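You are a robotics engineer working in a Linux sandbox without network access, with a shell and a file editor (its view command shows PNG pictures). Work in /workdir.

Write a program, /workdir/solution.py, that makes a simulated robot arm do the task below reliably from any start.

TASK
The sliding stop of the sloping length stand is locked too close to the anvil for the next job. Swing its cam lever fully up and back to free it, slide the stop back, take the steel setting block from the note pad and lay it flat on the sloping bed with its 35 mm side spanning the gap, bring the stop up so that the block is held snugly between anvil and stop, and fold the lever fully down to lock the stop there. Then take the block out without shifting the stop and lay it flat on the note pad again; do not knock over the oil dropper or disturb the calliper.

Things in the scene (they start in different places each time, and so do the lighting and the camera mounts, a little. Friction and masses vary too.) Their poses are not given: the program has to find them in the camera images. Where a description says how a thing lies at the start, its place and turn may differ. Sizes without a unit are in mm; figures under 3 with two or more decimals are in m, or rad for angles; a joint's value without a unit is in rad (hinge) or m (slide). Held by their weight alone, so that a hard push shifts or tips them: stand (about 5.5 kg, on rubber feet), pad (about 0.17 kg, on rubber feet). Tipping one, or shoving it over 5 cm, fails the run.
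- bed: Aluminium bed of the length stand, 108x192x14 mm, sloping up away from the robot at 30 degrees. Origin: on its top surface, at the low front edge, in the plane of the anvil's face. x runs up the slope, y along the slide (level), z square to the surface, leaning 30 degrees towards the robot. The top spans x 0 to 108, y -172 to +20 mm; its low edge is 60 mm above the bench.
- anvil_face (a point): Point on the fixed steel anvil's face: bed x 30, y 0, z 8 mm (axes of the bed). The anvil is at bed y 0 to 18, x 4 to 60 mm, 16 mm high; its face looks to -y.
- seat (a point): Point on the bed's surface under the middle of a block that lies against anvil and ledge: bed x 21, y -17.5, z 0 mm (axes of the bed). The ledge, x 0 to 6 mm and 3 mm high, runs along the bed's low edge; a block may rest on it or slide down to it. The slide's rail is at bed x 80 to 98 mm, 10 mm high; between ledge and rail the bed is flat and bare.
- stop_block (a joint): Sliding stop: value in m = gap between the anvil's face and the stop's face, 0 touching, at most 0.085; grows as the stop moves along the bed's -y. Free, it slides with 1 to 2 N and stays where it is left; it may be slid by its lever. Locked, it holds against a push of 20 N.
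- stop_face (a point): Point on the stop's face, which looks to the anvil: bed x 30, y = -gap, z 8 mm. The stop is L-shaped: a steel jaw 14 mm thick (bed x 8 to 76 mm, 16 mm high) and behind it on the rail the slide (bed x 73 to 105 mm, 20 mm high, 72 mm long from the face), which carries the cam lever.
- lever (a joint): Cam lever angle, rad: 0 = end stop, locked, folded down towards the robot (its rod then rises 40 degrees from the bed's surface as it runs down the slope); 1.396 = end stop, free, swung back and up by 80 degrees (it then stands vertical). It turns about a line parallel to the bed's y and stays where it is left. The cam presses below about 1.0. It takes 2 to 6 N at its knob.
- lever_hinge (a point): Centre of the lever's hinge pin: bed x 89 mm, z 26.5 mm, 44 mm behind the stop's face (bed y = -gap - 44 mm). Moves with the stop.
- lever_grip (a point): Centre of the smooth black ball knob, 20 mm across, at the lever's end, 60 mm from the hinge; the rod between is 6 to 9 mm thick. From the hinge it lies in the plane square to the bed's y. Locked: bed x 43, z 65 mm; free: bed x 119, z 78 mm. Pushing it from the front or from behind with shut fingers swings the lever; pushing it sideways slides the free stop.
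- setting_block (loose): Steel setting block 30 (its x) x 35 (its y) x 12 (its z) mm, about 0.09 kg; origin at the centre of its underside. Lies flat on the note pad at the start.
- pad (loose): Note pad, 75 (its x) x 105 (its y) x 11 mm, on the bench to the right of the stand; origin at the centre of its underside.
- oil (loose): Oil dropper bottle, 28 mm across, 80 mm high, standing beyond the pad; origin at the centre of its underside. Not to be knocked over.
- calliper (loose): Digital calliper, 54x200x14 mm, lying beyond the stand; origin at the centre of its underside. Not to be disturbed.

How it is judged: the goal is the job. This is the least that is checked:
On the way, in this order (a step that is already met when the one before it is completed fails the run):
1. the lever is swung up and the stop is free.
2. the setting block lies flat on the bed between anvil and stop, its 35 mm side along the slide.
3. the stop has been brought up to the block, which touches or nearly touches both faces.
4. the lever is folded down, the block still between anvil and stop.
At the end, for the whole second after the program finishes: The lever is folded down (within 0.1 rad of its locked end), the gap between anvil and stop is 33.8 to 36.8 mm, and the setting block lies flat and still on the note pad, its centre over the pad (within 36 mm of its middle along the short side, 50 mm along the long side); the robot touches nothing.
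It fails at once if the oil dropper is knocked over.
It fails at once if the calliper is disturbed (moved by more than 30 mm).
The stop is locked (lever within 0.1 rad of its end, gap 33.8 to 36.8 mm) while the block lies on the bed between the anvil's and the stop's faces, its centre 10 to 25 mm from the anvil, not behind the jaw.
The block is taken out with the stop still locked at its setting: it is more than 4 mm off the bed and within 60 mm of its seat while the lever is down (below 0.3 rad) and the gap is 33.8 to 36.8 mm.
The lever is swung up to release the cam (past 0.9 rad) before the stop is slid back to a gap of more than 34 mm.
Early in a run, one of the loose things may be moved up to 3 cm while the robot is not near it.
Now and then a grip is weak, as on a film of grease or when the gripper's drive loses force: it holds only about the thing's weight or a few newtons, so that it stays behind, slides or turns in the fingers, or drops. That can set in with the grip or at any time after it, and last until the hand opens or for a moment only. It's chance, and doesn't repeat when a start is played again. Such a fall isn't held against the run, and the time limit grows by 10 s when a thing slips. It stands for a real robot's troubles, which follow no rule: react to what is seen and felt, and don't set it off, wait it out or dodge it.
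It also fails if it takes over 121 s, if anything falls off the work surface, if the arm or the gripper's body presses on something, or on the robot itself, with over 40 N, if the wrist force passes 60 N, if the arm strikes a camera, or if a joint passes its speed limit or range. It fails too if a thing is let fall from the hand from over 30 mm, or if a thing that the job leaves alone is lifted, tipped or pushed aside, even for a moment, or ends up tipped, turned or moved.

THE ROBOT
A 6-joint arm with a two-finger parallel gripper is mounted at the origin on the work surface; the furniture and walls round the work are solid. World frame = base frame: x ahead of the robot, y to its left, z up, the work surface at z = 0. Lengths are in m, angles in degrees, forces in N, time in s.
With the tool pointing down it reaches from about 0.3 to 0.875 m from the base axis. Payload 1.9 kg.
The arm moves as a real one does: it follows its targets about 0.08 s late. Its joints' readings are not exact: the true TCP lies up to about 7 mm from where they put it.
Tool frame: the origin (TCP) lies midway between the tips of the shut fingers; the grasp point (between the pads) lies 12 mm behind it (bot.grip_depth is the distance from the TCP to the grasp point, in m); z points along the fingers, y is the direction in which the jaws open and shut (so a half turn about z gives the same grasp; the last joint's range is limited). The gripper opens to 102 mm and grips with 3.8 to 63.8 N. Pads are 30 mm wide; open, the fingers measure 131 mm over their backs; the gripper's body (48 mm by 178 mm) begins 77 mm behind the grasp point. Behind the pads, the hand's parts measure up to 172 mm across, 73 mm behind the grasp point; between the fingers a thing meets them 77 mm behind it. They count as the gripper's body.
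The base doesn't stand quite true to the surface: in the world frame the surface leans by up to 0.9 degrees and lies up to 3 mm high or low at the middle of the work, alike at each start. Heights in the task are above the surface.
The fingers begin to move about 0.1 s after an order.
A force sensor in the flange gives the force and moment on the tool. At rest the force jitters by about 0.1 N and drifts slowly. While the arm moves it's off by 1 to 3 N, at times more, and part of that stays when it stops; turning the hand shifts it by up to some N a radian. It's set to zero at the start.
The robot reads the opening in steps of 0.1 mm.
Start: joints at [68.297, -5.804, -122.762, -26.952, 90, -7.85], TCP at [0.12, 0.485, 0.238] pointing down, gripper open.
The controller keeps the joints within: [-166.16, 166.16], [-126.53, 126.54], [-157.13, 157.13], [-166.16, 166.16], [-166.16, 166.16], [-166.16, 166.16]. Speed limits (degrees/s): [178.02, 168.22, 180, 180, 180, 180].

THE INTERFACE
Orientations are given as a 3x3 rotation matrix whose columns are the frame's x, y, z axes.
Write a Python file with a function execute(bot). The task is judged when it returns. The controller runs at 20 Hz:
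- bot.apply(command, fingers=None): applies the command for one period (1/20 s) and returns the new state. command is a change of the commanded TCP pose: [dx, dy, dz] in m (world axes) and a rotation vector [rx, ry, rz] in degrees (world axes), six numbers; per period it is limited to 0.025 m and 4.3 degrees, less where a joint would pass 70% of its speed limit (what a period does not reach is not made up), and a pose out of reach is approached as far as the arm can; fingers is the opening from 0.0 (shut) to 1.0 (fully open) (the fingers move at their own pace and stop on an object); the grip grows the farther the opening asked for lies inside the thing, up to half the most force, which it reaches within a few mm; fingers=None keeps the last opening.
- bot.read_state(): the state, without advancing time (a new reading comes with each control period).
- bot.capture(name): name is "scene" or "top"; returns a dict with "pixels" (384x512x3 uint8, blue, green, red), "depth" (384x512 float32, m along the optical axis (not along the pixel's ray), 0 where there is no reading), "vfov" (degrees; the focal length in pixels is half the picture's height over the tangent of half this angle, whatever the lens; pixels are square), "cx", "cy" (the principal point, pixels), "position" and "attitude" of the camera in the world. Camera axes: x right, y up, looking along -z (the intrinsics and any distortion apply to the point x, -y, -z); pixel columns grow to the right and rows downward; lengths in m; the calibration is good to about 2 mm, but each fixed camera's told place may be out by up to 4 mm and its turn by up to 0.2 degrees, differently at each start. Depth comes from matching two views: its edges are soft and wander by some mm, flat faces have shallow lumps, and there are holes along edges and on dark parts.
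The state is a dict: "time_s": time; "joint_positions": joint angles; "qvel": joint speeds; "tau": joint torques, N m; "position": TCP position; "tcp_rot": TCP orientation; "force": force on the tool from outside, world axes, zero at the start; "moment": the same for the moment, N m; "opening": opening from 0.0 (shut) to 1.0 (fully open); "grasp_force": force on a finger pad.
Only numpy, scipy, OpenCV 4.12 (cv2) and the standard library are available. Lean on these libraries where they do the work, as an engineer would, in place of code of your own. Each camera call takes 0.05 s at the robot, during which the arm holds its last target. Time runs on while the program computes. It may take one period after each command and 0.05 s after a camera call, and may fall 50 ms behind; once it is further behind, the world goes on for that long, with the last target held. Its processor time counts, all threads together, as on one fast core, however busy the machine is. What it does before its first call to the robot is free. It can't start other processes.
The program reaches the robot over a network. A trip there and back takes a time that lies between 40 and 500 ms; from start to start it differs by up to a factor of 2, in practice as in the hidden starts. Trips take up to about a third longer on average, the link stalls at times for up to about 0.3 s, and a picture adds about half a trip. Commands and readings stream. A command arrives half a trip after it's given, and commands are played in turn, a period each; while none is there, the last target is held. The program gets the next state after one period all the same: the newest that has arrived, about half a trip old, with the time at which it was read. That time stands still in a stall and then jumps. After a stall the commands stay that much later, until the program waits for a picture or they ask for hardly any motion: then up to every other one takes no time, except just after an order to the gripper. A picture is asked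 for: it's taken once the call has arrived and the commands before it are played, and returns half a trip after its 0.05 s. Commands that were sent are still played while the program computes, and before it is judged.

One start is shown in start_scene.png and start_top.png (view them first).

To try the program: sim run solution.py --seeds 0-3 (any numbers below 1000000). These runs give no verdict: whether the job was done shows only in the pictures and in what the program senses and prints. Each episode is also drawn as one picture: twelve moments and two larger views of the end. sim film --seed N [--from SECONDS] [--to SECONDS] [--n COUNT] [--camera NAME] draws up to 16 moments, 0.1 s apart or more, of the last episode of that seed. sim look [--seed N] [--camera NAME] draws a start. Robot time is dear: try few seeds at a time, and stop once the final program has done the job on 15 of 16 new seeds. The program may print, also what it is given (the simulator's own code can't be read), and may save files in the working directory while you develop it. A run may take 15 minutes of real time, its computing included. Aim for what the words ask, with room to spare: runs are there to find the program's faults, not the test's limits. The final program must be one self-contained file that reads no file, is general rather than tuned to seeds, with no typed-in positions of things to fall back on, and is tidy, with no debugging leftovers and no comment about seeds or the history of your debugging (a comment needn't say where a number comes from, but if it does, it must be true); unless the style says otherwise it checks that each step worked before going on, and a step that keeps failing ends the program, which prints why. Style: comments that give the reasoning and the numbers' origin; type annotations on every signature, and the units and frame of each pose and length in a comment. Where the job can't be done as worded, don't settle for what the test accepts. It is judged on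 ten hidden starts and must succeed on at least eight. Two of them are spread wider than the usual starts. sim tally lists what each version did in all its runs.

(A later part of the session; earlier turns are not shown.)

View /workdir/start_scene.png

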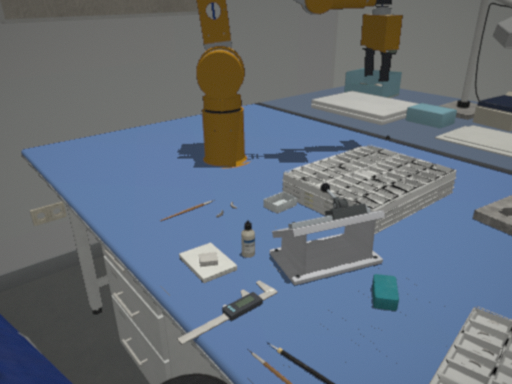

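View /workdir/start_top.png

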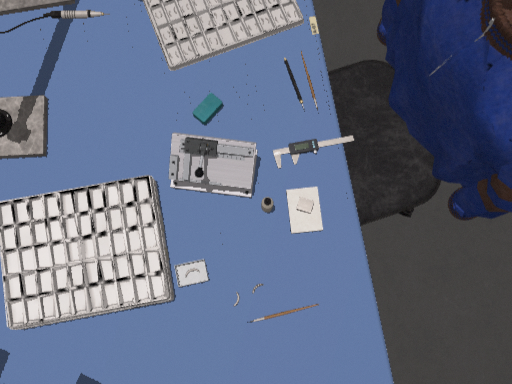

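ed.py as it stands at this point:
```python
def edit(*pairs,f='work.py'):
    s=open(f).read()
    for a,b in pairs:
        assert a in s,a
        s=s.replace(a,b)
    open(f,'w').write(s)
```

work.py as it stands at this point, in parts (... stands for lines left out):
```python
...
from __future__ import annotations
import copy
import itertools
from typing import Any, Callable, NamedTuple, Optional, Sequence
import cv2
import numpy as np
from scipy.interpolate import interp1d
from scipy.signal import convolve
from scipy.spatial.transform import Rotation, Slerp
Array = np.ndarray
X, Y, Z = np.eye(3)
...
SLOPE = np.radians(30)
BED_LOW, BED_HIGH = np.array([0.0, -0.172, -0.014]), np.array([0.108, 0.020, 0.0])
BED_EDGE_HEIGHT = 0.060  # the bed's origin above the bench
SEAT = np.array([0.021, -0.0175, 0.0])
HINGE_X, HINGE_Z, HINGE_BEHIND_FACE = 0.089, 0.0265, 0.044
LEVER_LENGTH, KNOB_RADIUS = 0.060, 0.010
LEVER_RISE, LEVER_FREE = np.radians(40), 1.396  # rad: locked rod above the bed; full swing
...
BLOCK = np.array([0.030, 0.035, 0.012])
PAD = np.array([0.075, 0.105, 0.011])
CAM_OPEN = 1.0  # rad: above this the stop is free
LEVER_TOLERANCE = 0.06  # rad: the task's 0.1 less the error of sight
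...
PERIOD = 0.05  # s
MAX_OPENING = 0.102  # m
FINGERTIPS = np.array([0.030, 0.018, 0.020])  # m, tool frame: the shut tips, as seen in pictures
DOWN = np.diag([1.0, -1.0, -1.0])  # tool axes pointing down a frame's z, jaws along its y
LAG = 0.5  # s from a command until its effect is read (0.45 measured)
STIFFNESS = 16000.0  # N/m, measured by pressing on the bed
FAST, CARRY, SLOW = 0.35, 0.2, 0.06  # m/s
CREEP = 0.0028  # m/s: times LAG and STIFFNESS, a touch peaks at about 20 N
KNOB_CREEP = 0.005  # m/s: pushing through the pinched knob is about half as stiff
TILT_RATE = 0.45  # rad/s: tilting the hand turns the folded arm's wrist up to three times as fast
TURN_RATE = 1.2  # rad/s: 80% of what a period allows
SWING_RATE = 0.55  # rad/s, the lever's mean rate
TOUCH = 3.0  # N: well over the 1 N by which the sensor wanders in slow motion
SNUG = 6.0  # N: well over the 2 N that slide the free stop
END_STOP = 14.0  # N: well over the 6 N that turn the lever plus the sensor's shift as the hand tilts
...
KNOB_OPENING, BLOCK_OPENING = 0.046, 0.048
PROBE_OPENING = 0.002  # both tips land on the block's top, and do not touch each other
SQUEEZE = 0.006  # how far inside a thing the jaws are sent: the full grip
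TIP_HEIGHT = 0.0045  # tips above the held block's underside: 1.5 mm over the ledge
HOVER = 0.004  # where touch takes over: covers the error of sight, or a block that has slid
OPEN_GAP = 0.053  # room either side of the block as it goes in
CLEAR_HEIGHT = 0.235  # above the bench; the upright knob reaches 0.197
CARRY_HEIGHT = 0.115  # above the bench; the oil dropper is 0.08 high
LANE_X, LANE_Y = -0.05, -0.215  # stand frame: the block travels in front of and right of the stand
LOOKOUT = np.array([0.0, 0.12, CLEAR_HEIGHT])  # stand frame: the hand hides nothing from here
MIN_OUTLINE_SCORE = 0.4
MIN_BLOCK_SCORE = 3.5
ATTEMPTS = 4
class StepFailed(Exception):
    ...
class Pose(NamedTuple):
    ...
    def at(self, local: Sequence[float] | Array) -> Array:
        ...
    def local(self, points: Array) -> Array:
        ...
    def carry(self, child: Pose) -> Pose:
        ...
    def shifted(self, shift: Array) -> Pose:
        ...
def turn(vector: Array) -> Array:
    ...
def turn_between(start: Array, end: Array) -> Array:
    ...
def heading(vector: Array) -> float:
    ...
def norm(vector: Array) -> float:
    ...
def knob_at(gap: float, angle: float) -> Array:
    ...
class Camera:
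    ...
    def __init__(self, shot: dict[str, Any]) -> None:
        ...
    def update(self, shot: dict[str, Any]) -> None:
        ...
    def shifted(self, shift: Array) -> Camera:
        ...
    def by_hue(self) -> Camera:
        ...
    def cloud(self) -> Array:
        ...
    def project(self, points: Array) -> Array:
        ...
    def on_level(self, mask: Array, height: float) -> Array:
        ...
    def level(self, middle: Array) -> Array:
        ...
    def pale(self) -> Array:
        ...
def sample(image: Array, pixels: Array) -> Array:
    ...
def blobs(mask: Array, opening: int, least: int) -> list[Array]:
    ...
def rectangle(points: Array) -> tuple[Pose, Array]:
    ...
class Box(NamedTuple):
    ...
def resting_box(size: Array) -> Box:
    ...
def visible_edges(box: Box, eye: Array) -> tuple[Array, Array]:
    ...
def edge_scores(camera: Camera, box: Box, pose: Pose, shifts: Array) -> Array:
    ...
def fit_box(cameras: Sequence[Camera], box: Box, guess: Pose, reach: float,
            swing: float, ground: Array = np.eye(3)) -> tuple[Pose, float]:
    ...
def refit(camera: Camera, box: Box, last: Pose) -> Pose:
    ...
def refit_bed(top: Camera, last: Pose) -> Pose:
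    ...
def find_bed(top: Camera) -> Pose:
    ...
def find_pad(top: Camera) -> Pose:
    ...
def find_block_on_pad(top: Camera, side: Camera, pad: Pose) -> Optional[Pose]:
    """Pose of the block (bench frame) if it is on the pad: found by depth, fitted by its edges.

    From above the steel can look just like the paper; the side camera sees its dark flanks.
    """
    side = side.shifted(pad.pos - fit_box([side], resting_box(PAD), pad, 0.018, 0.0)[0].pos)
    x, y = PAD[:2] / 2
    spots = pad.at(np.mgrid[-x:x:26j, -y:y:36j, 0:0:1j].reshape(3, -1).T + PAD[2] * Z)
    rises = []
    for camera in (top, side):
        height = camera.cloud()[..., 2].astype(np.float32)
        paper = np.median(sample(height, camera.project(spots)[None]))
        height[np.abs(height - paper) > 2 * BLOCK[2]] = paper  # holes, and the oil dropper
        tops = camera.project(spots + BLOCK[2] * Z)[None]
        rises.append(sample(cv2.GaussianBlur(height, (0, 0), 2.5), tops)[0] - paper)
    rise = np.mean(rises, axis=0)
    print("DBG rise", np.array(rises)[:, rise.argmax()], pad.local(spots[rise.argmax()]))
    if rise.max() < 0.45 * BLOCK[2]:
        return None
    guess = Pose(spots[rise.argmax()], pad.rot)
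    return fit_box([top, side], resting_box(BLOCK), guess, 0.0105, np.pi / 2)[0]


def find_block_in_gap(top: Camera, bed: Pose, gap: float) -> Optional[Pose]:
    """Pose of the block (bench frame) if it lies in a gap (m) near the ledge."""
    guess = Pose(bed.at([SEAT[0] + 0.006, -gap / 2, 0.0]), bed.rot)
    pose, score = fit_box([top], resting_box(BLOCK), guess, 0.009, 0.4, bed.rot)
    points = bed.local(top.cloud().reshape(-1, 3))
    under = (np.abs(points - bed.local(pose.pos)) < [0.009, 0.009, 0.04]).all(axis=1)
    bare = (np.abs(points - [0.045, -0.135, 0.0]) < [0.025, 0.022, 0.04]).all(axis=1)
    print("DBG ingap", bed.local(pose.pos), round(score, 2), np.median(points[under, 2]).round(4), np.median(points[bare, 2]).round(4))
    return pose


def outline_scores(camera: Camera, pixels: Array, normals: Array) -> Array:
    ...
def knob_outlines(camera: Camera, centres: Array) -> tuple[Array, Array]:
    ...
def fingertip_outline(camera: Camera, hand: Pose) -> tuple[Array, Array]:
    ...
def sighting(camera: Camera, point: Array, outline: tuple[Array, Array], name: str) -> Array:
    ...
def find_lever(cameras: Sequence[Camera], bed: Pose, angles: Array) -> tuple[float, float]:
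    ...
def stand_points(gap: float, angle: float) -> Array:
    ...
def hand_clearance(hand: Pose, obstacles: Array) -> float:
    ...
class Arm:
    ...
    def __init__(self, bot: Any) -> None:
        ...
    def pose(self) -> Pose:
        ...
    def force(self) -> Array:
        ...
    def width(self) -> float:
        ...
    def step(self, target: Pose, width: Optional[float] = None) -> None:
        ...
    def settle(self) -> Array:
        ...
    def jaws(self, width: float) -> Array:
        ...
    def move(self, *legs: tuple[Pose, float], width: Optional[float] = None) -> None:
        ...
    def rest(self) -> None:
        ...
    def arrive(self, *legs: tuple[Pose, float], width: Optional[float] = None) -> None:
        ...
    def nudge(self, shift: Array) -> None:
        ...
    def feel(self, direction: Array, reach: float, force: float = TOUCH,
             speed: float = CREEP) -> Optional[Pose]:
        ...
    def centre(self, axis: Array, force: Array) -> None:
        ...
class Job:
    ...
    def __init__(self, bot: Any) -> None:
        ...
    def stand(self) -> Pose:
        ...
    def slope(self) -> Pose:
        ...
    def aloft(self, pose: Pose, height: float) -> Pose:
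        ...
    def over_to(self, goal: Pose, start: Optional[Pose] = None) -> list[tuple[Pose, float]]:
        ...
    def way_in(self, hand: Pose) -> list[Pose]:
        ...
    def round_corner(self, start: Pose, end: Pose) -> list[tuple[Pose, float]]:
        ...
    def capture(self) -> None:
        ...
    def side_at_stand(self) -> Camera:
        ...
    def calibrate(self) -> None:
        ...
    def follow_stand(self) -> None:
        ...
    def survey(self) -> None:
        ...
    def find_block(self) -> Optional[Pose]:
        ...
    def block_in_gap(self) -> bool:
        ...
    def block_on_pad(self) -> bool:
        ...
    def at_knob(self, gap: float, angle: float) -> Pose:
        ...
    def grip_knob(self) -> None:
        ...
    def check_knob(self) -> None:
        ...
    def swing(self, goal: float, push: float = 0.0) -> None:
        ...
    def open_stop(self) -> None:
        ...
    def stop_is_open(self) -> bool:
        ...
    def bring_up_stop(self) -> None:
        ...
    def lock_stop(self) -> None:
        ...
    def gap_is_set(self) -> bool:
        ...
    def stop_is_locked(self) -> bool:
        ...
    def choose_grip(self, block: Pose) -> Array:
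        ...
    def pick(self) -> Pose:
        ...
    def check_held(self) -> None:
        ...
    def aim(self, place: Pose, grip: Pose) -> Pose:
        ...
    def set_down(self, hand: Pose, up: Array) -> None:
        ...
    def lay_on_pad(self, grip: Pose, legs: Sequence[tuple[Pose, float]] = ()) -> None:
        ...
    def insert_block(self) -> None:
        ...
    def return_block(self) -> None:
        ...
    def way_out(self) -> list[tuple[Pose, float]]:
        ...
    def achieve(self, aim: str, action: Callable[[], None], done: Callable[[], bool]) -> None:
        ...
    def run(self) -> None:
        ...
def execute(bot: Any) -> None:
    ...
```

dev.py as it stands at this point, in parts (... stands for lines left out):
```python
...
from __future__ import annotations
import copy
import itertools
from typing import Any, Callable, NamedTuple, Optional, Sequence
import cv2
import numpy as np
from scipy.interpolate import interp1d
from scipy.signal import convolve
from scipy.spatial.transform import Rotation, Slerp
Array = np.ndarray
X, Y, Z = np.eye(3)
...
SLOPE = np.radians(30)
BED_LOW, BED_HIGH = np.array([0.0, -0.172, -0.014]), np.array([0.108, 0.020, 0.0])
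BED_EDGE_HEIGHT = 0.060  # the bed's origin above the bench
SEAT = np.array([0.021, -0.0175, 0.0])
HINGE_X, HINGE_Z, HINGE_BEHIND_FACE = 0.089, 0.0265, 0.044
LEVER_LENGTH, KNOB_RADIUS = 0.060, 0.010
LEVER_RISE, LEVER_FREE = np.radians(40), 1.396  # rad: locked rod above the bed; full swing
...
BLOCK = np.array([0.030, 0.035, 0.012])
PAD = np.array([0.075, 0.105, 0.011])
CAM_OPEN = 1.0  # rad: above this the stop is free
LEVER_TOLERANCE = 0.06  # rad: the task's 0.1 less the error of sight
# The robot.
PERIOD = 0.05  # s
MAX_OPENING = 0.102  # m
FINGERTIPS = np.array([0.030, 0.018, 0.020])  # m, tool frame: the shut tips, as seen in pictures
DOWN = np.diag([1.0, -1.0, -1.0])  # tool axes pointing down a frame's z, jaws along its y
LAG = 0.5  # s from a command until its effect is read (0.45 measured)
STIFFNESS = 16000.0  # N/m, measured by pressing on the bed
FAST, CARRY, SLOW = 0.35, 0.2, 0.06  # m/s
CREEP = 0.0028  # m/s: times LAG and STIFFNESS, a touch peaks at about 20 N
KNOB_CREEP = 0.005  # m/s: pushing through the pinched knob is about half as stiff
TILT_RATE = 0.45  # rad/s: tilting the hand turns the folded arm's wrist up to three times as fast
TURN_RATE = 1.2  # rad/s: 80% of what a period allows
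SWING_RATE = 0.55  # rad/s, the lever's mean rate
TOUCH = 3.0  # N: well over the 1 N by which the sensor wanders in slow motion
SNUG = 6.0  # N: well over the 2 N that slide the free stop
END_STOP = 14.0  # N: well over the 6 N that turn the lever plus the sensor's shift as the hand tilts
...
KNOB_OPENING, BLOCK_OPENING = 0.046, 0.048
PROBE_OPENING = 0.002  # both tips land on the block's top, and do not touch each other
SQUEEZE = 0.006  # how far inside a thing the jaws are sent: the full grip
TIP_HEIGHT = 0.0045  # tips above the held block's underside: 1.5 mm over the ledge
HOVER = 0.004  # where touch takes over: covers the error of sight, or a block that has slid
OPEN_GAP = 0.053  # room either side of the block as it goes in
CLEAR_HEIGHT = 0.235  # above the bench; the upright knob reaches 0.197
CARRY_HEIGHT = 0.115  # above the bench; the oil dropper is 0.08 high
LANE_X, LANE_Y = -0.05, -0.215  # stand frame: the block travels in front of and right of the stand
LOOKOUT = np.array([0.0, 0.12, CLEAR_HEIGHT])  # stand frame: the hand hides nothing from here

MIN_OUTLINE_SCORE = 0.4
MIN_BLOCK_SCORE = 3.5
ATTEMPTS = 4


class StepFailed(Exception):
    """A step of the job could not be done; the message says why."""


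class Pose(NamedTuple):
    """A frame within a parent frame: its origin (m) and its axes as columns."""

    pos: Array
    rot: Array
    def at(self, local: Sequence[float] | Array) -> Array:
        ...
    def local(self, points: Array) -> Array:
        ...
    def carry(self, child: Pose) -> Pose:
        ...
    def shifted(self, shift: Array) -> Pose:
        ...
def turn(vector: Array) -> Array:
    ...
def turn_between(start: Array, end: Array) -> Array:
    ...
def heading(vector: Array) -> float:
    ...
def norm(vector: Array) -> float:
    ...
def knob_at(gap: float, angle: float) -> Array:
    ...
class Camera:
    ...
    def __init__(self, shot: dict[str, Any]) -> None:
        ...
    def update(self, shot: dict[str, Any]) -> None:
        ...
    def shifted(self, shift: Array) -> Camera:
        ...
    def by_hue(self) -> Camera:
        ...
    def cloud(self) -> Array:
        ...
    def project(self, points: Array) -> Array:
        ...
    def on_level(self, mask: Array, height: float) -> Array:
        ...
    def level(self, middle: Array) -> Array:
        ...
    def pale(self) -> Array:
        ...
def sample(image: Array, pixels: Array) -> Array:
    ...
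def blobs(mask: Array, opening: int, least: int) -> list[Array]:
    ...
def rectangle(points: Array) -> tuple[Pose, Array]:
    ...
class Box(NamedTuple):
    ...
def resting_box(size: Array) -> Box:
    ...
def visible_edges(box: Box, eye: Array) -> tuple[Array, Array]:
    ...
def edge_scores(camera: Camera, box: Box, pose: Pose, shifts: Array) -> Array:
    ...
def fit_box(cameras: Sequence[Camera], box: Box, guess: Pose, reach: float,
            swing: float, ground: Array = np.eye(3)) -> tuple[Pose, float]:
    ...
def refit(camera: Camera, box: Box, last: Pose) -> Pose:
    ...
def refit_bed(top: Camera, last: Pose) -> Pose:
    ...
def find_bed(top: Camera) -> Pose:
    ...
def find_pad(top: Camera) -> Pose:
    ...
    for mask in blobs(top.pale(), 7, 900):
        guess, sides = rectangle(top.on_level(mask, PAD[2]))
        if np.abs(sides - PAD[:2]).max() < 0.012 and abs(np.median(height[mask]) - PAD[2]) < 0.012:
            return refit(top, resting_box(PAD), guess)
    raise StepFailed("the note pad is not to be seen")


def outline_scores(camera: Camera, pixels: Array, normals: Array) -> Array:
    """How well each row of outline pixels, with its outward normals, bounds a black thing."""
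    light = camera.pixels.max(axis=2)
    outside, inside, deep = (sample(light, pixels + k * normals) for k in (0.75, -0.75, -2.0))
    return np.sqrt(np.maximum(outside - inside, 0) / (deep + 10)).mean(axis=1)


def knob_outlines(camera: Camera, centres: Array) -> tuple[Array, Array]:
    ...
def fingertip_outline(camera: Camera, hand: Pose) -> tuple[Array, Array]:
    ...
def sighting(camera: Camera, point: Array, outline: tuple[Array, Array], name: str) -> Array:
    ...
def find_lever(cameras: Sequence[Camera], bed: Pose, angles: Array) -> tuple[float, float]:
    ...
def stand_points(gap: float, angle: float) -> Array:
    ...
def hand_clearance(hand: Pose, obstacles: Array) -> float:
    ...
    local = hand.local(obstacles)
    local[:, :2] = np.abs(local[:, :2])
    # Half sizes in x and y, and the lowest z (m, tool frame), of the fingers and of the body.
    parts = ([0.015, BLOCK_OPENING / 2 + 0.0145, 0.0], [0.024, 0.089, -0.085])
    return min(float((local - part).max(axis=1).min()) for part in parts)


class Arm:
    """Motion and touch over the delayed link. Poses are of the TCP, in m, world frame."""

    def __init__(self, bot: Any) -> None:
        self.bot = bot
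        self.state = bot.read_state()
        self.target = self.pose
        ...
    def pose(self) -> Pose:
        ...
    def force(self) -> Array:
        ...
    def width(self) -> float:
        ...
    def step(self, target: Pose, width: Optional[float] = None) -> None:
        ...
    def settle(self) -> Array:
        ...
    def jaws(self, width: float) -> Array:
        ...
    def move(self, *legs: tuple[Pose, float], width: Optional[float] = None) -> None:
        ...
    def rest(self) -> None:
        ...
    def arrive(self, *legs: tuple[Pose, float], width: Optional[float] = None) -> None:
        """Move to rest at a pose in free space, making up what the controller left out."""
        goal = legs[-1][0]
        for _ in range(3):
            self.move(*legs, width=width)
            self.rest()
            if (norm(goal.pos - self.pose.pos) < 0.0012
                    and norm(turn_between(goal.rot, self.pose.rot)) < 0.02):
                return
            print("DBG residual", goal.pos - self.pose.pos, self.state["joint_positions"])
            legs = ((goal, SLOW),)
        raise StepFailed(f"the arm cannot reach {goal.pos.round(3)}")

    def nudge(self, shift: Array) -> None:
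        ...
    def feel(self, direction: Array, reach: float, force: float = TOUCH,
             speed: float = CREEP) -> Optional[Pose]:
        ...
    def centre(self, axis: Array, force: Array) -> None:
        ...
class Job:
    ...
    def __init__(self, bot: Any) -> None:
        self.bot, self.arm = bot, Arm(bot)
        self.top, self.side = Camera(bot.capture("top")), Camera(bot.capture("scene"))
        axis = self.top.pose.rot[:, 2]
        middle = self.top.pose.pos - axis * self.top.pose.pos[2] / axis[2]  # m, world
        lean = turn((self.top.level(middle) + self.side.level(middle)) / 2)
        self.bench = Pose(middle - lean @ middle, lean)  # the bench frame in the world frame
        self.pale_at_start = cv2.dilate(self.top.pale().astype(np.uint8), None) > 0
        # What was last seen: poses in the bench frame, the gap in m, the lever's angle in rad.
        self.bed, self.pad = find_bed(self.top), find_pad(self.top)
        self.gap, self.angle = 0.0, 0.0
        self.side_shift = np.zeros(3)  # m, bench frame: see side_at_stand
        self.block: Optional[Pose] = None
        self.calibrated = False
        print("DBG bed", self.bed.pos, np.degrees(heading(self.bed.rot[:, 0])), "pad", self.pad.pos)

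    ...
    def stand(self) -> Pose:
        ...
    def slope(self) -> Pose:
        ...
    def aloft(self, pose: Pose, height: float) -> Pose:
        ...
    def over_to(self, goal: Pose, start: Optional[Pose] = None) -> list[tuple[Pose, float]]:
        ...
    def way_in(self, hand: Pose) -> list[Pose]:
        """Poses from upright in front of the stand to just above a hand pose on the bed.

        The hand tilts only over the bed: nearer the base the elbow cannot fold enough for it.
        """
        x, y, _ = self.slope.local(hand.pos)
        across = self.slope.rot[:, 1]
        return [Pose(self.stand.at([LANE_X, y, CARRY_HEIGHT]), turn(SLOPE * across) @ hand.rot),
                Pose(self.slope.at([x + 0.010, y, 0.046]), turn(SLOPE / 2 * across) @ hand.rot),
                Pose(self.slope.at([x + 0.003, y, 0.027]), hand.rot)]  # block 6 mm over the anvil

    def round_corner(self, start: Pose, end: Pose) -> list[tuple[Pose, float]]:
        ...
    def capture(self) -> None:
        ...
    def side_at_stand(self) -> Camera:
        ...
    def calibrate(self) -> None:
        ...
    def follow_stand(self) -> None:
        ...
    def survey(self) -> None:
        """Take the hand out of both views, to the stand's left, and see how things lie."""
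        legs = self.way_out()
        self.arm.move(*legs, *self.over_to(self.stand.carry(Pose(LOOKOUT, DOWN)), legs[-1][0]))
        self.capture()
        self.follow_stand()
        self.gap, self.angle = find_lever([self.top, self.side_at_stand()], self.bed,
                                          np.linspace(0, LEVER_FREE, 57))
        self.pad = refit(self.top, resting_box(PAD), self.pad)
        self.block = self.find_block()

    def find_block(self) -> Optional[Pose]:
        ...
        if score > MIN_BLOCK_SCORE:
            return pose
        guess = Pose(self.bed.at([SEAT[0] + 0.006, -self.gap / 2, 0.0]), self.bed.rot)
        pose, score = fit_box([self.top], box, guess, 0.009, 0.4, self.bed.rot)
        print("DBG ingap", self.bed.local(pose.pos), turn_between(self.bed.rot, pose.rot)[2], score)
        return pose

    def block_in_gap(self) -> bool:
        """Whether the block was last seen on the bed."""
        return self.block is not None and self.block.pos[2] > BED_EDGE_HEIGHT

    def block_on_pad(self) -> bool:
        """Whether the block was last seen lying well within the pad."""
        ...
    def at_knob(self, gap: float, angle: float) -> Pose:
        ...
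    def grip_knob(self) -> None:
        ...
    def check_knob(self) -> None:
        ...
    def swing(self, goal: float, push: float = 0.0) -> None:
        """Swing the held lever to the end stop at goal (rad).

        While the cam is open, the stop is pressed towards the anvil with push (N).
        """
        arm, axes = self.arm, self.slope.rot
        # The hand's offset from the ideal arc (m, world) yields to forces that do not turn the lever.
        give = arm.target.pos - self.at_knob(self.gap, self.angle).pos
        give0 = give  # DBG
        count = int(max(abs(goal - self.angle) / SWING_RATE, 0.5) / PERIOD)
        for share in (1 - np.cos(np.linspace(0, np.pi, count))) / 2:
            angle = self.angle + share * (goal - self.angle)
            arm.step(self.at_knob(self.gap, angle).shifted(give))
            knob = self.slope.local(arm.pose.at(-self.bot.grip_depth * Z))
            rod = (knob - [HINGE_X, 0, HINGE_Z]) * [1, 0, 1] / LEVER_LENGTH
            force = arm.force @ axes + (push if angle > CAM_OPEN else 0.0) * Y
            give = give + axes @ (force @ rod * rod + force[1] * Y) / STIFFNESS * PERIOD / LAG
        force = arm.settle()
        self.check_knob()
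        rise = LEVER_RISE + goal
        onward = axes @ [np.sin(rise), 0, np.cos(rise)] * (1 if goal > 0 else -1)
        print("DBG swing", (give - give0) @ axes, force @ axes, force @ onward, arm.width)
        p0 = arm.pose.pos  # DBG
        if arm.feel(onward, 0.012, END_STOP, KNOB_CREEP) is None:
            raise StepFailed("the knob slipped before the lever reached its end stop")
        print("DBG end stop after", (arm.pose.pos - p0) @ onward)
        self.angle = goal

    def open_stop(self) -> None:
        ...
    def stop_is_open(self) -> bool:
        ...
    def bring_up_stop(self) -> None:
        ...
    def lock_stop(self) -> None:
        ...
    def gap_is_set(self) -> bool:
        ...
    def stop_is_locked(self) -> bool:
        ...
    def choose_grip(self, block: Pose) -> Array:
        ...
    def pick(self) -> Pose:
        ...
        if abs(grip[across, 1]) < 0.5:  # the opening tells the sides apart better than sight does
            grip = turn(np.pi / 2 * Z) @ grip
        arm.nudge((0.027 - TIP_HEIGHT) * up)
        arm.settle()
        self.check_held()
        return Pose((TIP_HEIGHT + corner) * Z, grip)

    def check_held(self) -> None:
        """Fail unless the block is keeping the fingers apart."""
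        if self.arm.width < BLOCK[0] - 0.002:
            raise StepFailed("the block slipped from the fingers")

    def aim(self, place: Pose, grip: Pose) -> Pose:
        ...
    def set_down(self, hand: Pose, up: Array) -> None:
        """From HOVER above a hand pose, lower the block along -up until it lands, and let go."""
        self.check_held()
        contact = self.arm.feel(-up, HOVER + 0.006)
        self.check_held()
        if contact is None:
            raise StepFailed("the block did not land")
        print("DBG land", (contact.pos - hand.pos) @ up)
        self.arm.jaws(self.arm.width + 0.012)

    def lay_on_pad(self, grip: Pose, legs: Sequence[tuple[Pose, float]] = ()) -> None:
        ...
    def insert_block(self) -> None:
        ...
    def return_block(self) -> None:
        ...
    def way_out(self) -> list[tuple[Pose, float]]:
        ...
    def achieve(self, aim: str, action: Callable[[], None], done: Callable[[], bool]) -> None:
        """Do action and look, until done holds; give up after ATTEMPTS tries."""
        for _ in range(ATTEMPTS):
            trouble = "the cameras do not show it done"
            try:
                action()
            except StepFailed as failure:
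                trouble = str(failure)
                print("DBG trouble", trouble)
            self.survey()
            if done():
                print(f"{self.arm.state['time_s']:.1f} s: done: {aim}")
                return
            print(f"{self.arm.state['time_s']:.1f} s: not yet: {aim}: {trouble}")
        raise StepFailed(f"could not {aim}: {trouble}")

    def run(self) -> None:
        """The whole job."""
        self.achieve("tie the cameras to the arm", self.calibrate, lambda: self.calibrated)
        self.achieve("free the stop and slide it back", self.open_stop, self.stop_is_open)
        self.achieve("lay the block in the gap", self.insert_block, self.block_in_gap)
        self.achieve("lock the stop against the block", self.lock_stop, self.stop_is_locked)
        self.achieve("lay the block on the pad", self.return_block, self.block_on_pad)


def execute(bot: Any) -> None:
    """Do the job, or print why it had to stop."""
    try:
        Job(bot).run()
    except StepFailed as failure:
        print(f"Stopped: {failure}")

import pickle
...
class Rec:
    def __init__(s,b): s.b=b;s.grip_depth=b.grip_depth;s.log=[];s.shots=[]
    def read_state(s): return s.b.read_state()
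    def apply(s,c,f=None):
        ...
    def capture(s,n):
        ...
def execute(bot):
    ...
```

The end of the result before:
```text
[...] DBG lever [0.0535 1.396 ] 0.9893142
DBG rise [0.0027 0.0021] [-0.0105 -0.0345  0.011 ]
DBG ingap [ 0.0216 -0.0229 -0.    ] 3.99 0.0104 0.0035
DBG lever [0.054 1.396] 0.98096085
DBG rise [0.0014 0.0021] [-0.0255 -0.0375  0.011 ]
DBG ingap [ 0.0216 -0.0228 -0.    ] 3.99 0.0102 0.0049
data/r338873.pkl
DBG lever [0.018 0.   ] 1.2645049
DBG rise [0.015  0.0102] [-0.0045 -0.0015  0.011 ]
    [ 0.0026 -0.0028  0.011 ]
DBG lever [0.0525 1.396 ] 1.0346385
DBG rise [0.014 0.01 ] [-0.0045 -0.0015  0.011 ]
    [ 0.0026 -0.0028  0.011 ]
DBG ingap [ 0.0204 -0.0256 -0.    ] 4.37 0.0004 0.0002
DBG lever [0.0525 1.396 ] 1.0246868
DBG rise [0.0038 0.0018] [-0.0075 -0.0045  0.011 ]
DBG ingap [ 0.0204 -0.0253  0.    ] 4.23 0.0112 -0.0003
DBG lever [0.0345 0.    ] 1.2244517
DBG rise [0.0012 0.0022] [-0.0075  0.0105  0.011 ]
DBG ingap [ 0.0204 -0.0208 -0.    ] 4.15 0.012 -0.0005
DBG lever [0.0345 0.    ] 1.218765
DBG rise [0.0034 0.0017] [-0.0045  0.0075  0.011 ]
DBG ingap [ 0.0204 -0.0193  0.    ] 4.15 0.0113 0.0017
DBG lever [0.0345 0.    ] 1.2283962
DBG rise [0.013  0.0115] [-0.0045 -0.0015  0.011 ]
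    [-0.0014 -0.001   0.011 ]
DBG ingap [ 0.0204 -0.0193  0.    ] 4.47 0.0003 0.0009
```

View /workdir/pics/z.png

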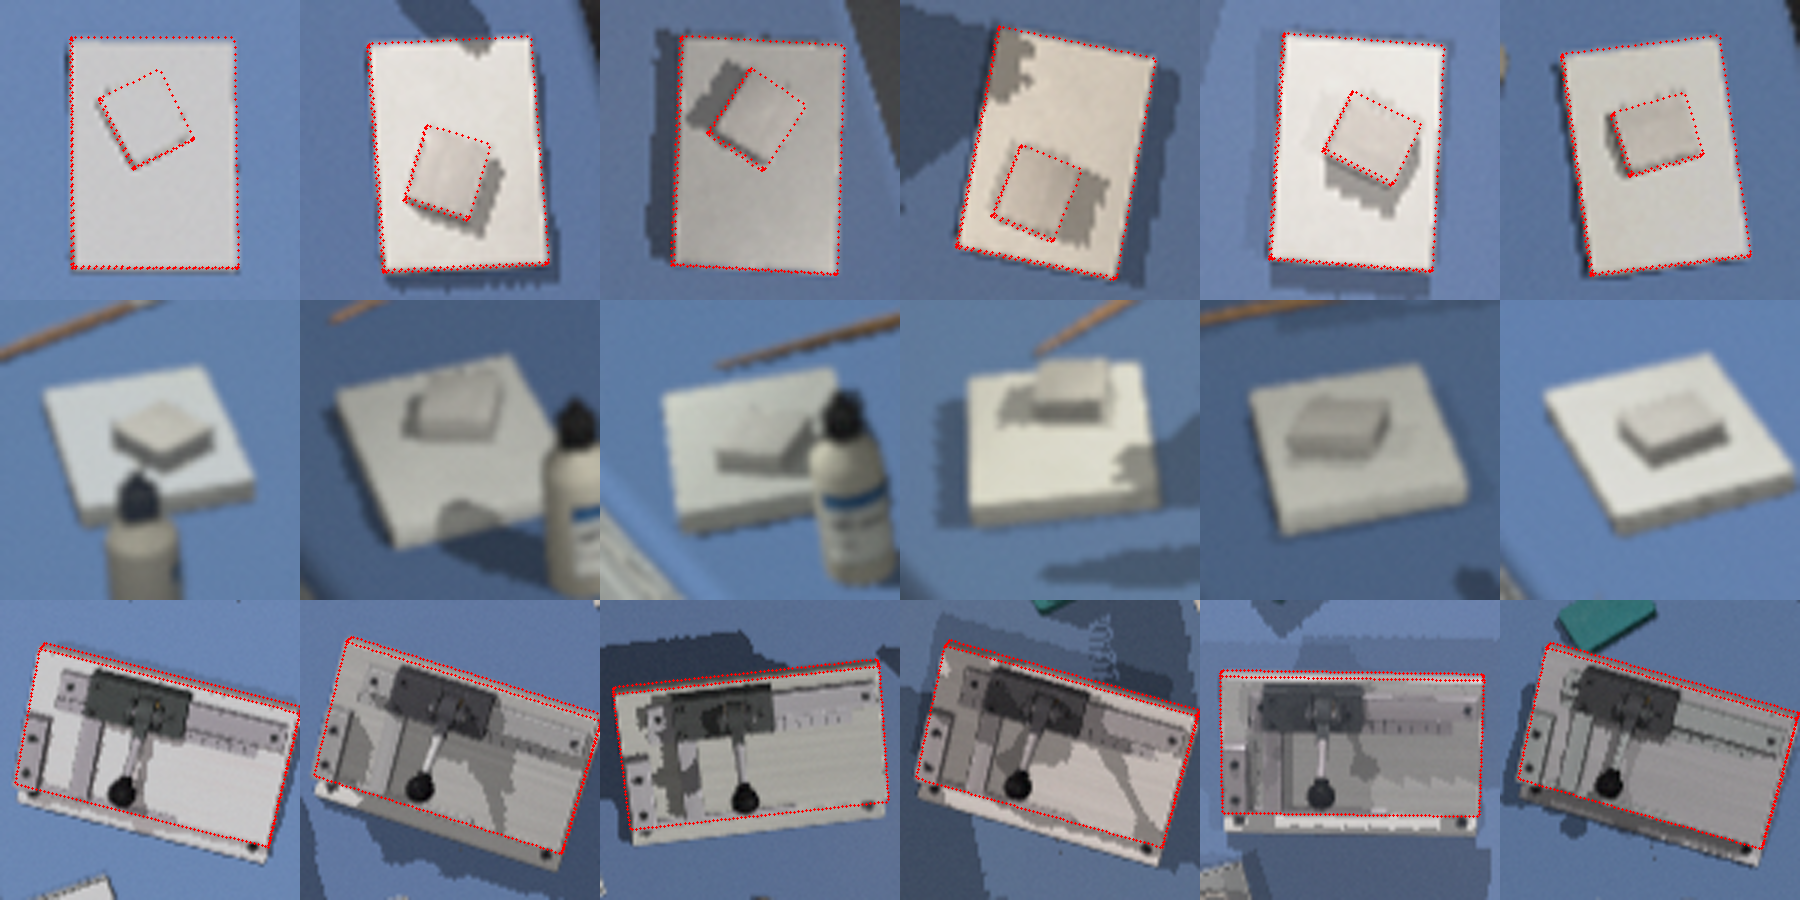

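```bash
cd /workdir; python3 - <<'E'
from ed import edit
s=open('work.py').read()
def between(a,b): i=s.index(a);return s[i:s.index(b,i)]
edit(
(between("    rises = []\n","def outline_scores"),'''    rise, weight = np.zeros(len(spots)), np.zeros(len(spots))
    for camera in (top, side):
        height = camera.cloud()[..., 2].astype(np.float32)
        height -= np.median(sample(height, camera.project(spots)[None]))
        valid = (np.abs(height) < 2 * BLOCK[2]).astype(np.float32)  # not a hole or the dropper
        tops = camera.project(spots + BLOCK[2] * Z)[None]
        rise += sample(cv2.GaussianBlur(height * valid, (0, 0), 2.5), tops)[0]
        weight += sample(cv2.GaussianBlur(valid, (0, 0), 2.5), tops)[0]
    rise /= np.maximum(weight, 1.0)
    print("DBG rise", rise.max().round(4))
    if rise.max() < BLOCK[2] / 2:
        return None
    guess = Pose(spots[rise.argmax()], pad.rot)
    return fit_box([top, side], resting_box(BLOCK), guess, 0.0135, np.pi / 2)[0]


def find_block_in_gap(top: Camera, bed: Pose) -> Optional[Pose]:
    """Pose of the block (bench frame) if something as high as it covers the seat.

    Edges tell nothing here, as the empty gap has the same outline; ledge and faces place it.
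    """
    points = bed.local(top.cloud().reshape(-1, 3))
    heights = points[(np.abs(points - DROP_OFF) < [0.009, 0.007, 0.04]).all(axis=1), 2]
    print("DBG ingap", np.median(heights).round(4))
    if len(heights) == 0 or np.median(heights) < BLOCK[2] / 2:
        return None
    lodged = max(np.median(heights) - BLOCK[2] - 0.003, 0.0)  # m; depth is good to 3 mm
    return Pose(bed.at(SEAT + lodged * Z), bed.rot)


def find_fallen_block(top: Camera, before: Array, pad: Pose) -> Optional[Pose]:
    """Pose (bench frame) of the pale thing on the bench that an earlier picture does not show."""
    fresh = top.pale() & (np.abs(top.pixels - before).max(axis=2) > 20)  # noise is about 1 level
    fresh &= np.abs(top.cloud()[..., 2]) < 0.045
    spots = pad.local(top.on_level(fresh, PAD[2]))
    fresh[fresh] = (np.abs(spots[:, :2]) > PAD[:2] / 2).any(axis=1)
    masks = blobs(fresh, 4, 50)  # the whole block covers about 200 pixels
    if not masks:
        return None
    guess = rectangle(top.on_level(max(masks, key=np.count_nonzero), BLOCK[2]))[0]
    return fit_box([top, top.by_hue()], resting_box(BLOCK), guess, 0.012, np.pi / 2)[0]


'''.replace("points - DROP_OFF","points - SEAT").replace("[0.009, 0.007, 0.04]","[0.009, 0.005, 0.04]")),
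(between("        self.block = self.find_block()","    def block_in_gap"),'''        self.block = find_block_on_pad(self.top, self.side, self.pad)
        if self.block is None and self.gap > BLOCK[0]:
            self.block = find_block_in_gap(self.top, self.bed, self.gap)
        if self.block is None:
            self.block = find_fallen_block(self.top, self.tidy_picture, self.pad)
            print("DBG fallen", self.block and self.stand.local(self.bench.at(self.block.pos)))
        else:
            self.tidy_picture = self.top.pixels

'''),
("def find_block_in_gap(top: Camera, bed: Pose)","def find_block_in_gap(top: Camera, bed: Pose, gap: float)"),
("if something as high as it covers the seat.","if something as high as it lies in a gap (m) at the ledge."),
("    heights = points[(np.abs(points - SEAT)","    middle = np.array([SEAT[0], -gap / 2, 0.0])\n    heights = points[(np.abs(points - middle)"),
("[0.009, 0.005, 0.04]","[0.009, 0.007, 0.04]"),
("        self.pale_at_start = cv2.dilate(self.top.pale().astype(np.uint8), None) > 0\n","        self.tidy_picture = self.top.pixels  # the latest one without a block on the bench\n"),
("MIN_BLOCK_SCORE = 3.5\n",""),
('''        if arm.feel(onward, 0.012, END_STOP, KNOB_CREEP) is None:
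            raise StepFailed("the knob slipped before the lever reached its end stop")
        print("DBG end stop after", (arm.pose.pos - p0) @ onward)
''','''        # Make up the knob's creep. At the end stop the force rises or the smooth knob slips, so
        # it is left to the cameras to say that the lever got there.
        arm.feel(onward, 0.009, END_STOP, KNOB_CREEP)
        print("DBG end stop after", (arm.pose.pos - p0) @ onward, arm.force @ onward)
        self.check_knob()
'''),
('''[x + 0.010, y, 0.046]), turn(SLOPE / 2 * across)''','''[x + 0.018, y, 0.046]), turn(0.6 * SLOPE * across)'''),
("[x + 0.003, y, 0.027]","[x + 0.010, y, 0.027]"),
("        x, y, _ = self.slope.local(hand.pos)\n","        x, y = SEAT[0], self.slope.local(hand.pos)[1]\n"),
("CARRY_HEIGHT = 0.115","CARRY_HEIGHT = 0.12"),
("0.35, 0.2, 0.06","0.42, 0.2, 0.06"),
(between("    def pick(","    def check_held"),'''    def touch_top(self, block: Pose, grip: Array) -> tuple[Pose, float]:
        """Touch the top of a block (world frame) with the hand turned by grip (block's axes).

        Returns the hand's pose (world frame) and how much higher than expected it is (m).
        """
        arm, up = self.arm, block.rot[:, 2]
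        expected = block.carry(Pose((BLOCK[2] + tip_drop(grip)) * Z, grip))
        if self.block_in_gap():
            # Start above the anvil. Aim 1 mm up the slope: the block can give only that way.
            height, asides = HOVER + 0.003, (0.002, -0.002, 0.0)
            hover = expected.shifted(block.rot @ [0.001, 0.0, height])
            lane, gate, above = self.way_in(hover)
            legs = self.over_to(Pose(gate.pos, lane.rot))[:-1] + [(gate, CARRY), (above, SLOW)]
        else:
            # A fallen block may lie askew on something.
            height, asides = HOVER if self.block_on_pad() else HOVER + PAD[2], ()
            hover = expected.shifted(height * up)
            legs = self.over_to(hover.shifted(0.015 * up))
        arm.arrive(*legs, (hover, SLOW), width=PROBE_OPENING)
        top = arm.feel(-up, height + 0.008)
        for aside in asides:
            if top is None or (top.pos - expected.pos) @ up < 0.0025:
                break
            print("DBG aside", (top.pos - expected.pos) @ up)
            # The tips are on the anvil or the jaw, 4 mm higher than the block: try beside it.
            lifted = top.shifted((hover.pos - top.pos) @ up * up)
            arm.arrive((lifted, SLOW / 3), (hover.shifted(aside * block.rot[:, 1]), SLOW / 3))
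            top = arm.feel(-up, height + 0.008)
        if top is None:
            raise StepFailed("the block's top was not felt")
        print("DBG top", block.local(top.pos))
        return Pose(top.pos, hover.rot), float((top.pos - expected.pos) @ up)

    def pick(self) -> Pose:
        """Grip the block and lift it clear; return the hand's pose in the block's frame (m)."""
        if self.block is None:
            raise StepFailed("the block is not to be seen")
        arm, block = self.arm, self.bench.carry(self.block)
        up = block.rot[:, 2]
        grip = turn(-np.pi / 2 * Z) @ DOWN if self.block_in_gap() else self.choose_grip(block)
        top, surprise = self.touch_top(block, grip)
        arm.nudge(0.001 * up)
        arm.jaws(BLOCK_OPENING)
        tip_height = TIP_HEIGHT + tip_drop(grip)
        if abs(surprise) < 0.0025:
            arm.move((top.shifted((TIP_HEIGHT - BLOCK[2]) * up), SLOW / 3))
        else:
            # It may not lie flat: feel the way down, and allow for its hanging lower in the hand.
            arm.feel(-up, BLOCK[2] - TIP_HEIGHT - CREEP * LAG + 0.001)
            tip_height += BLOCK[2] / 2
        arm.centre(top.rot[:, 1], arm.jaws(BLOCK[0] - SQUEEZE))
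        print("DBG grip", arm.width, arm.state["grasp_force"], arm.force @ block.rot)
        across = int(np.argmin(np.abs(BLOCK[:2] - arm.width)))
        if abs(BLOCK[across] - arm.width) > 0.002:
            raise StepFailed(f"the fingers closed to {arm.width * 1000:.1f} mm, not on the block")
        if abs(grip[across, 1]) < 0.5:  # the opening tells the sides apart better than sight does
            grip = turn(np.pi / 2 * Z) @ grip
        lifted = self.way_in(arm.target)[-1] if self.block_in_gap() else arm.target.shifted(0.015 * up)
        arm.move((lifted, SLOW * 2 / 3))
        arm.settle()
        self.check_held()
        return Pose(tip_height * Z, grip)

'''),
('''class Arm:''','''def tip_drop(rot: Array) -> float:
    """How far (m) the fingertips' corner reaches below the TCP of a leaning hand."""
    return abs(rot[2, 0]) * FINGERTIPS[0] / 2


class Arm:'''),
("self.arm.feel(-up, HOVER + 0.006)","self.arm.feel(-up, HOVER + BLOCK[2])"),
('''        for _ in range(3):
            self.move(*legs, width=width)''','''        for tolerance in (0.0012, 0.0012, 0.005):  # m
            self.move(*legs, width=width)'''),
("norm(goal.pos - self.pose.pos) < 0.0012","norm(goal.pos - self.pose.pos) < tolerance"),
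('raise StepFailed(f"the arm cannot reach','raise JobFailed(f"the arm cannot reach'),
('''class StepFailed(Exception):
    """A step of the job could not be done; the message says why."""
''','''class JobFailed(Exception):
    """The job cannot go on; the message says why."""


class StepFailed(JobFailed):
    """A step went wrong in a way that another try may put right."""
'''),
('''    except StepFailed as failure:
        print(f"Stopped''','''    except JobFailed as failure:
        print(f"Stopped'''),
('raise StepFailed(f"could not {aim}','raise JobFailed(f"could not {aim}'),
('''self.return_block, self.block_on_pad)
''','''self.return_block, self.block_on_pad)
        if not self.stop_is_locked():
            raise JobFailed("the stop is no longer seen locked at its setting")
'''),
)
E
cat work.py devtail.py > dev.py; sim run dev.py --seeds 1-3;sim run dev.py --seeds 20
```

```text
seed 1: ran (85.11 s, 1.13 s of it while the program computed)
  peaks (forces smoothed over 0.04 s; joint_speed as a share of its limit): {'wrist_N': 24.62, 'joint_speed': 0.61}
  printed:
    DBG bed [ 0.4938 -0.0274  0.06  ] -9.639356972067715 pad [ 0.443  -0.3223  0.    ]
    DBG lever [0.019 0.   ] 1.5652584
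    DBG sight the knob [ 0.1 -0.3] 1.5812691
    DBG sight the knob [-1.8 -0.4] 1.0617666
    DBG sight the fingertips [-2.4  0.1] 1.1392922
    DBG sight the fingertips [ 2.2 -2.2] 0.86503613
    DBG calib [-0.0008  0.005   0.0035] [0.0001]
    DBG stand moved 0.0231
    DBG lever [0.019 0.   ] 1.2876289
    DBG rise 0.011
    8.0 s: done: tie the cameras to the arm
    DBG residual [-0.0002 -0.0009  0.0011] [ -19.4712   14.3115 -134.8006  -68.5722   91.2556   -9.8094]
    DBG knob [0.0001 0.0002 0.0003] 0.018502255786582975 31.900018751621246 [-0.9839  2.8954  1.4162]
    DBG swing [ 0.0009  0.001  -0.0006] [-3.4463 -1.1538 -3.2116] -1.3799840152254326 0.018502255786582975
    DBG end stop after 0.009295345762227597 -10.004579934393275
    DBG stand moved 0.0009
    DBG lever [0.0505 1.396 ] 1.191887
    DBG rise 0.0113
    22.6 s: done: free the stop and slide it back
    DBG clearance 0.07131376809425527
    DBG top [-0.      0.0006  0.0125]
    DBG grip 0.02971165162808945 31.88266932964325 [ 0.0545 -1.3631 -0.4073]
    DBG stand moved 0.0009
    DBG land 0.0005491657679928047
    DBG stand moved 0.0009
    DBG lever [0.0505 1.396 ] 1.1857193
    DBG rise 0.0014
    DBG ingap 0.0132
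    43.1 s: done: lay the block in the gap
    DBG knob [-0.0002  0.0001 -0.0004] 0.018502255786582975 31.899932250380516 [0.2972 0.3572 0.0032]
    DBG snug -0.0007246033489115844
    DBG swing [-0.0002 -0.0009  0.0016] [-0.7653  0.2791  0.8555] -0.16343499300138342 0.018502255786582975
    DBG end stop after 0.005582812700115263 -11.754190441691756
    DBG y error 2.0359560405330823e-05 4.082014592394526
    DBG stand moved 0.0009
    DBG lever [0.035 0.   ] 1.3229964
    DBG rise 0.0023
    DBG ingap 0.0118
    62.2 s: done: lock the stop against the block
    DBG top [ 0.0009 -0.      0.0132]
    DBG grip 0.02971165162808945 31.896672248840332 [ 0.1653 -0.7211 -1.1667]
    DBG land -7.7414987479465e-05
    DBG stand moved 0.0009
    DBG lever [0.035 0.   ] 1.3227291
    DBG rise 0.0109
    82.6 s: done: lay the block on the pad
    data/r341101.pkl q3min -141.0 q6 -102.0 86.0
seed 2: ran (36.64 s, 1.27 s of it while the program computed)
  peaks (forces smoothed over 0.04 s; joint_speed as a share of its limit): {'wrist_N': 2.09, 'joint_speed': 0.42}
  printed:
    DBG bed [0.5213 0.0151 0.06  ] -18.583000126702483 pad [ 0.5035 -0.3051  0.    ]
    DBG lever [0.0135 0.    ] 1.6283125
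    DBG sight the knob [ 0.1 -0.7] 1.7500015
    DBG sight the knob [-0.4 -0.7] 1.0194228
    DBG sight the fingertips [-0.4 -2.1] 1.1920002
    DBG sight the fingertips [ 1.6 -1.8] 1.1319995
    DBG calib [0.0037 0.0012 0.005 ] [0.0007]
    DBG stand moved 0.026
    DBG lever [0.016  1.0221] 0.85804003
    DBG rise 0.0126
    8.3 s: done: tie the cameras to the arm
    DBG knob [-0.0001  0.0001 -0.0003] 0.014045508042369557 0.0 [ 0.0344  0.1538 -0.0411]
    DBG trouble the knob is not between the fingers
    DBG stand moved 0.0003
    DBG lever [0.016  1.0221] 0.78459686
    DBG rise 0.012
    14.7 s: not yet: free the stop and slide it back: the knob is not between the fingers
    DBG knob [-0.0001  0.     -0.0001] 0.014045508042369557 0.0 [-0.2381  0.1192 -0.1091]
    DBG trouble the knob is not between the fingers
    DBG stand moved 0.0006
    DBG lever [0.0165 1.0221] 0.8063877
    DBG rise 0.0125
    21.1 s: not yet: free the stop and slide it back: the knob is not between the fingers
    DBG knob [-0.0001 -0.     -0.0001] 0.014045508042369557 0.0 [-0.12    0.1615 -0.6905]
    DBG trouble the knob is not between the fingers
    DBG stand moved 0.0006
    DBG lever [0.0165 1.0221] 0.79804164
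    DBG rise 0.0131
    27.7 s: not yet: free the stop and slide it back: the knob is not between the fingers
    DBG knob [-0.     -0.0001 -0.0001] 0.014045508042369557 0.0 [ 0.1141 -0.1354 -0.2838]
    DBG trouble the knob is not between the fingers
    DBG stand moved 0.0003
    DBG lever [0.0165 1.0221] 0.7900412
    DBG rise 0.0132
    34.2 s: not yet: free the stop and slide it back: the knob is not between the fingers
    Stopped: could not free the stop and slide it back: the knob is not between the fingers
    data/r325820.pkl q3min -138.0 q6 -8.0 28.0
seed 3: ran (36.98 s, 1.28 s of it while the program computed)
  peaks (forces smoothed over 0.04 s; joint_speed as a share of its limit): {'wrist_N': 1.86, 'joint_speed': 0.45}
  printed:
    DBG bed [ 0.4647 -0.0395  0.06  ] -15.91553035602575 pad [ 0.4259 -0.3507  0.    ]
    DBG lever [0.022 0.   ] 1.4075522
    DBG sight the knob [ 0.1 -0.5] 1.4589815
    DBG sight the knob [ 1.2 -0.3] 0.98047113
    DBG sight the fingertips [ 1.3 -1.3] 0.9488161
    DBG sight the fingertips [-0.8 -1.6] 0.90410745
    DBG calib [ 0.0021 -0.0025  0.0046] [0.0002]
    DBG stand moved 0.018
    DBG lever [0.024  1.0221] 0.8070912
    DBG rise 0.008
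    8.0 s: done: tie the cameras to the arm
    DBG residual [-0.0002 -0.0007  0.001 ] [ -20.1081   11.2327 -105.0836    0.4961   87.4714   -3.4151]
    DBG knob [-0.0001 -0.     -0.0002] 0.014045508042369557 0.0 [-0.1715  0.1851 -0.2394]
    DBG trouble the knob is not between the fingers
    DBG stand moved 0.0
    DBG lever [0.0235 1.0221] 0.7888886
    DBG rise 0.009
    15.3 s: not yet: free the stop and slide it back: the knob is not between the fingers
    DBG knob [-0.0001 -0.0004  0.0001] 0.014045508042369557 0.0 [ 0.1958 -0.3706 -0.0073]
    DBG trouble the knob is not between the fingers
    DBG stand moved 0.0
    DBG lever [0.024  1.0221] 0.7764326
    DBG rise 0.0106
    21.8 s: not yet: free the stop and slide it back: the knob is not between the fingers
    DBG knob [-0.0001  0.     -0.    ] 0.014045508042369557 0.0 [ 0.4452 -0.0822  0.263 ]
    DBG trouble the knob is not between the fingers
    DBG stand moved 0.0
    DBG lever [0.024  1.0221] 0.7898144
    DBG rise 0.0096
    28.2 s: not yet: free the stop and slide it back: the knob is not between the fingers
    DBG knob [-0.0001  0.     -0.0001] 0.014045508042369557 0.0 [-0.195  -0.2869  0.1201]
    DBG trouble the knob is not between the fingers
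    DBG stand moved 0.0
    DBG lever [0.0235 1.0221] 0.7845654
    DBG rise 0.0081
    34.7 s: not yet: free the stop and slide it back: the knob is not between the fingers
    Stopped: could not free the stop and slide it back: the knob is not between the fingers
    data/r341267.pkl q3min -145.0 q6 -13.0 18.0
seed 1 drawn, picture: /workdir/pics/film_19_1.png
seed 2 drawn, picture: /workdir/pics/film_19_2.png
seed 3 drawn, picture: /workdir/pics/film_19_3.png
3 run
seed 20: ran (111.43 s, 1.56 s of it while the program computed)
  peaks (forces smoothed over 0.04 s; joint_speed as a share of its limit): {'wrist_N': 19.46, 'joint_speed': 0.57}
  printed:
    DBG bed [ 0.4257 -0.0828  0.06  ] 5.085867020389054 pad [ 0.4304 -0.3492  0.    ]
    DBG lever [0.0215 0.    ] 1.6546026
    DBG sight the knob [-0.1 -0.9] 1.7653222
    DBG sight the knob [1.6 0.8] 1.0222148
    DBG sight the fingertips [2.  0.3] 1.1737661
    DBG sight the fingertips [-2.7 -1.5] 1.0616896
    DBG calib [-0.0013 -0.0043  0.0034] [0.0006]
    DBG stand moved 0.0233
    DBG lever [0.0215 0.0249] 1.3232161
    DBG rise 0.0123
    8.0 s: done: tie the cameras to the arm
    DBG knob [-0.0003  0.0008 -0.001 ] 0.018502255786582975 31.899520307779312 [ 1.0817  2.6939 -3.3928]
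    DBG swing [ 0.0006  0.0001 -0.0008] [-0.3052 -0.833   0.3865] -0.457516849363544 0.018502255786582975
    DBG end stop after 0.005126700338745636 -14.267716534247587
    DBG stand moved 0.0
    DBG lever [0.0525 1.396 ] 1.0080147
    DBG rise 0.0121
    23.9 s: done: free the stop and slide it back
    DBG clearance 0.0033302099845645555
    DBG clearance 0.03404478093150383
    DBG top [ 0.     -0.0001  0.0116]
    DBG grip 0.03497871714397803 5.501560941338539 [-0.38    0.6923 -1.2104]
    DBG trouble the block slipped from the fingers
    DBG stand moved 0.0
    DBG lever [0.0525 1.396 ] 1.0038697
    DBG rise 0.0118
    36.1 s: not yet: lay the block in the gap: the block slipped from the fingers
    DBG clearance 0.004272975841992058
    DBG clearance 0.03438248547639455
    DBG top [ 0.0002 -0.0001  0.0116]
    DBG grip 0.03470861122008631 31.893412470817566 [-1.2297 -0.1674 -0.7313]
    DBG land -0.0008961936951424142
    DBG stand moved 0.0
    DBG lever [0.0525 1.396 ] 1.0176717
    DBG rise 0.0113
    53.8 s: not yet: lay the block in the gap: the cameras do not show it done
    DBG clearance 0.02958592378226329
    DBG top [-0.      0.      0.0116]
    DBG grip 0.031197234209493923 30.705003220355138 [-0.3942 -1.189  -0.7533]
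    DBG stand moved 0.0005
    DBG land 0.0027524569753523956
    DBG stand moved 0.0
    DBG lever [0.057 1.396] 1.036775
    DBG rise 0.0041
    DBG ingap 0.0095
    73.5 s: done: lay the block in the gap
    DBG knob [-0.0003  0.0001 -0.0006] 0.018502255786582975 31.900064796209335 [ 0.4053 -0.4695  0.3016]
    DBG snug -0.0006301128136676354
    DBG swing [-0.0002 -0.0009  0.0014] [ 1.6871  0.668  12.104 ] -10.356647937299897 0.018502255786582975
    DBG end stop after 0.004203820623491945 -15.4512960781998
    DBG y error 0.0005516759566554508 2.219657154838963
    DBG stand moved 0.0003
    DBG lever [0.0355 0.0249] 1.2495043
    DBG rise 0.0032
    DBG ingap 0.0125
    88.8 s: done: lock the stop against the block
    DBG top [ 0.0008 -0.0001  0.0133]
    DBG grip 0.02971165162808945 31.8979811668396 [-1.8769  2.317  -1.84  ]
    DBG land -0.0008781631177371909
    DBG stand moved 0.0
    DBG lever [0.0355 0.0249] 1.2455307
    DBG rise 0.0112
    109.1 s: done: lay the block on the pad
    data/r346811.pkl q3min -154.0 q6 -129.0 61.0
seed 20 drawn, picture: /workdir/pics/film_20_20.png
1 run
```

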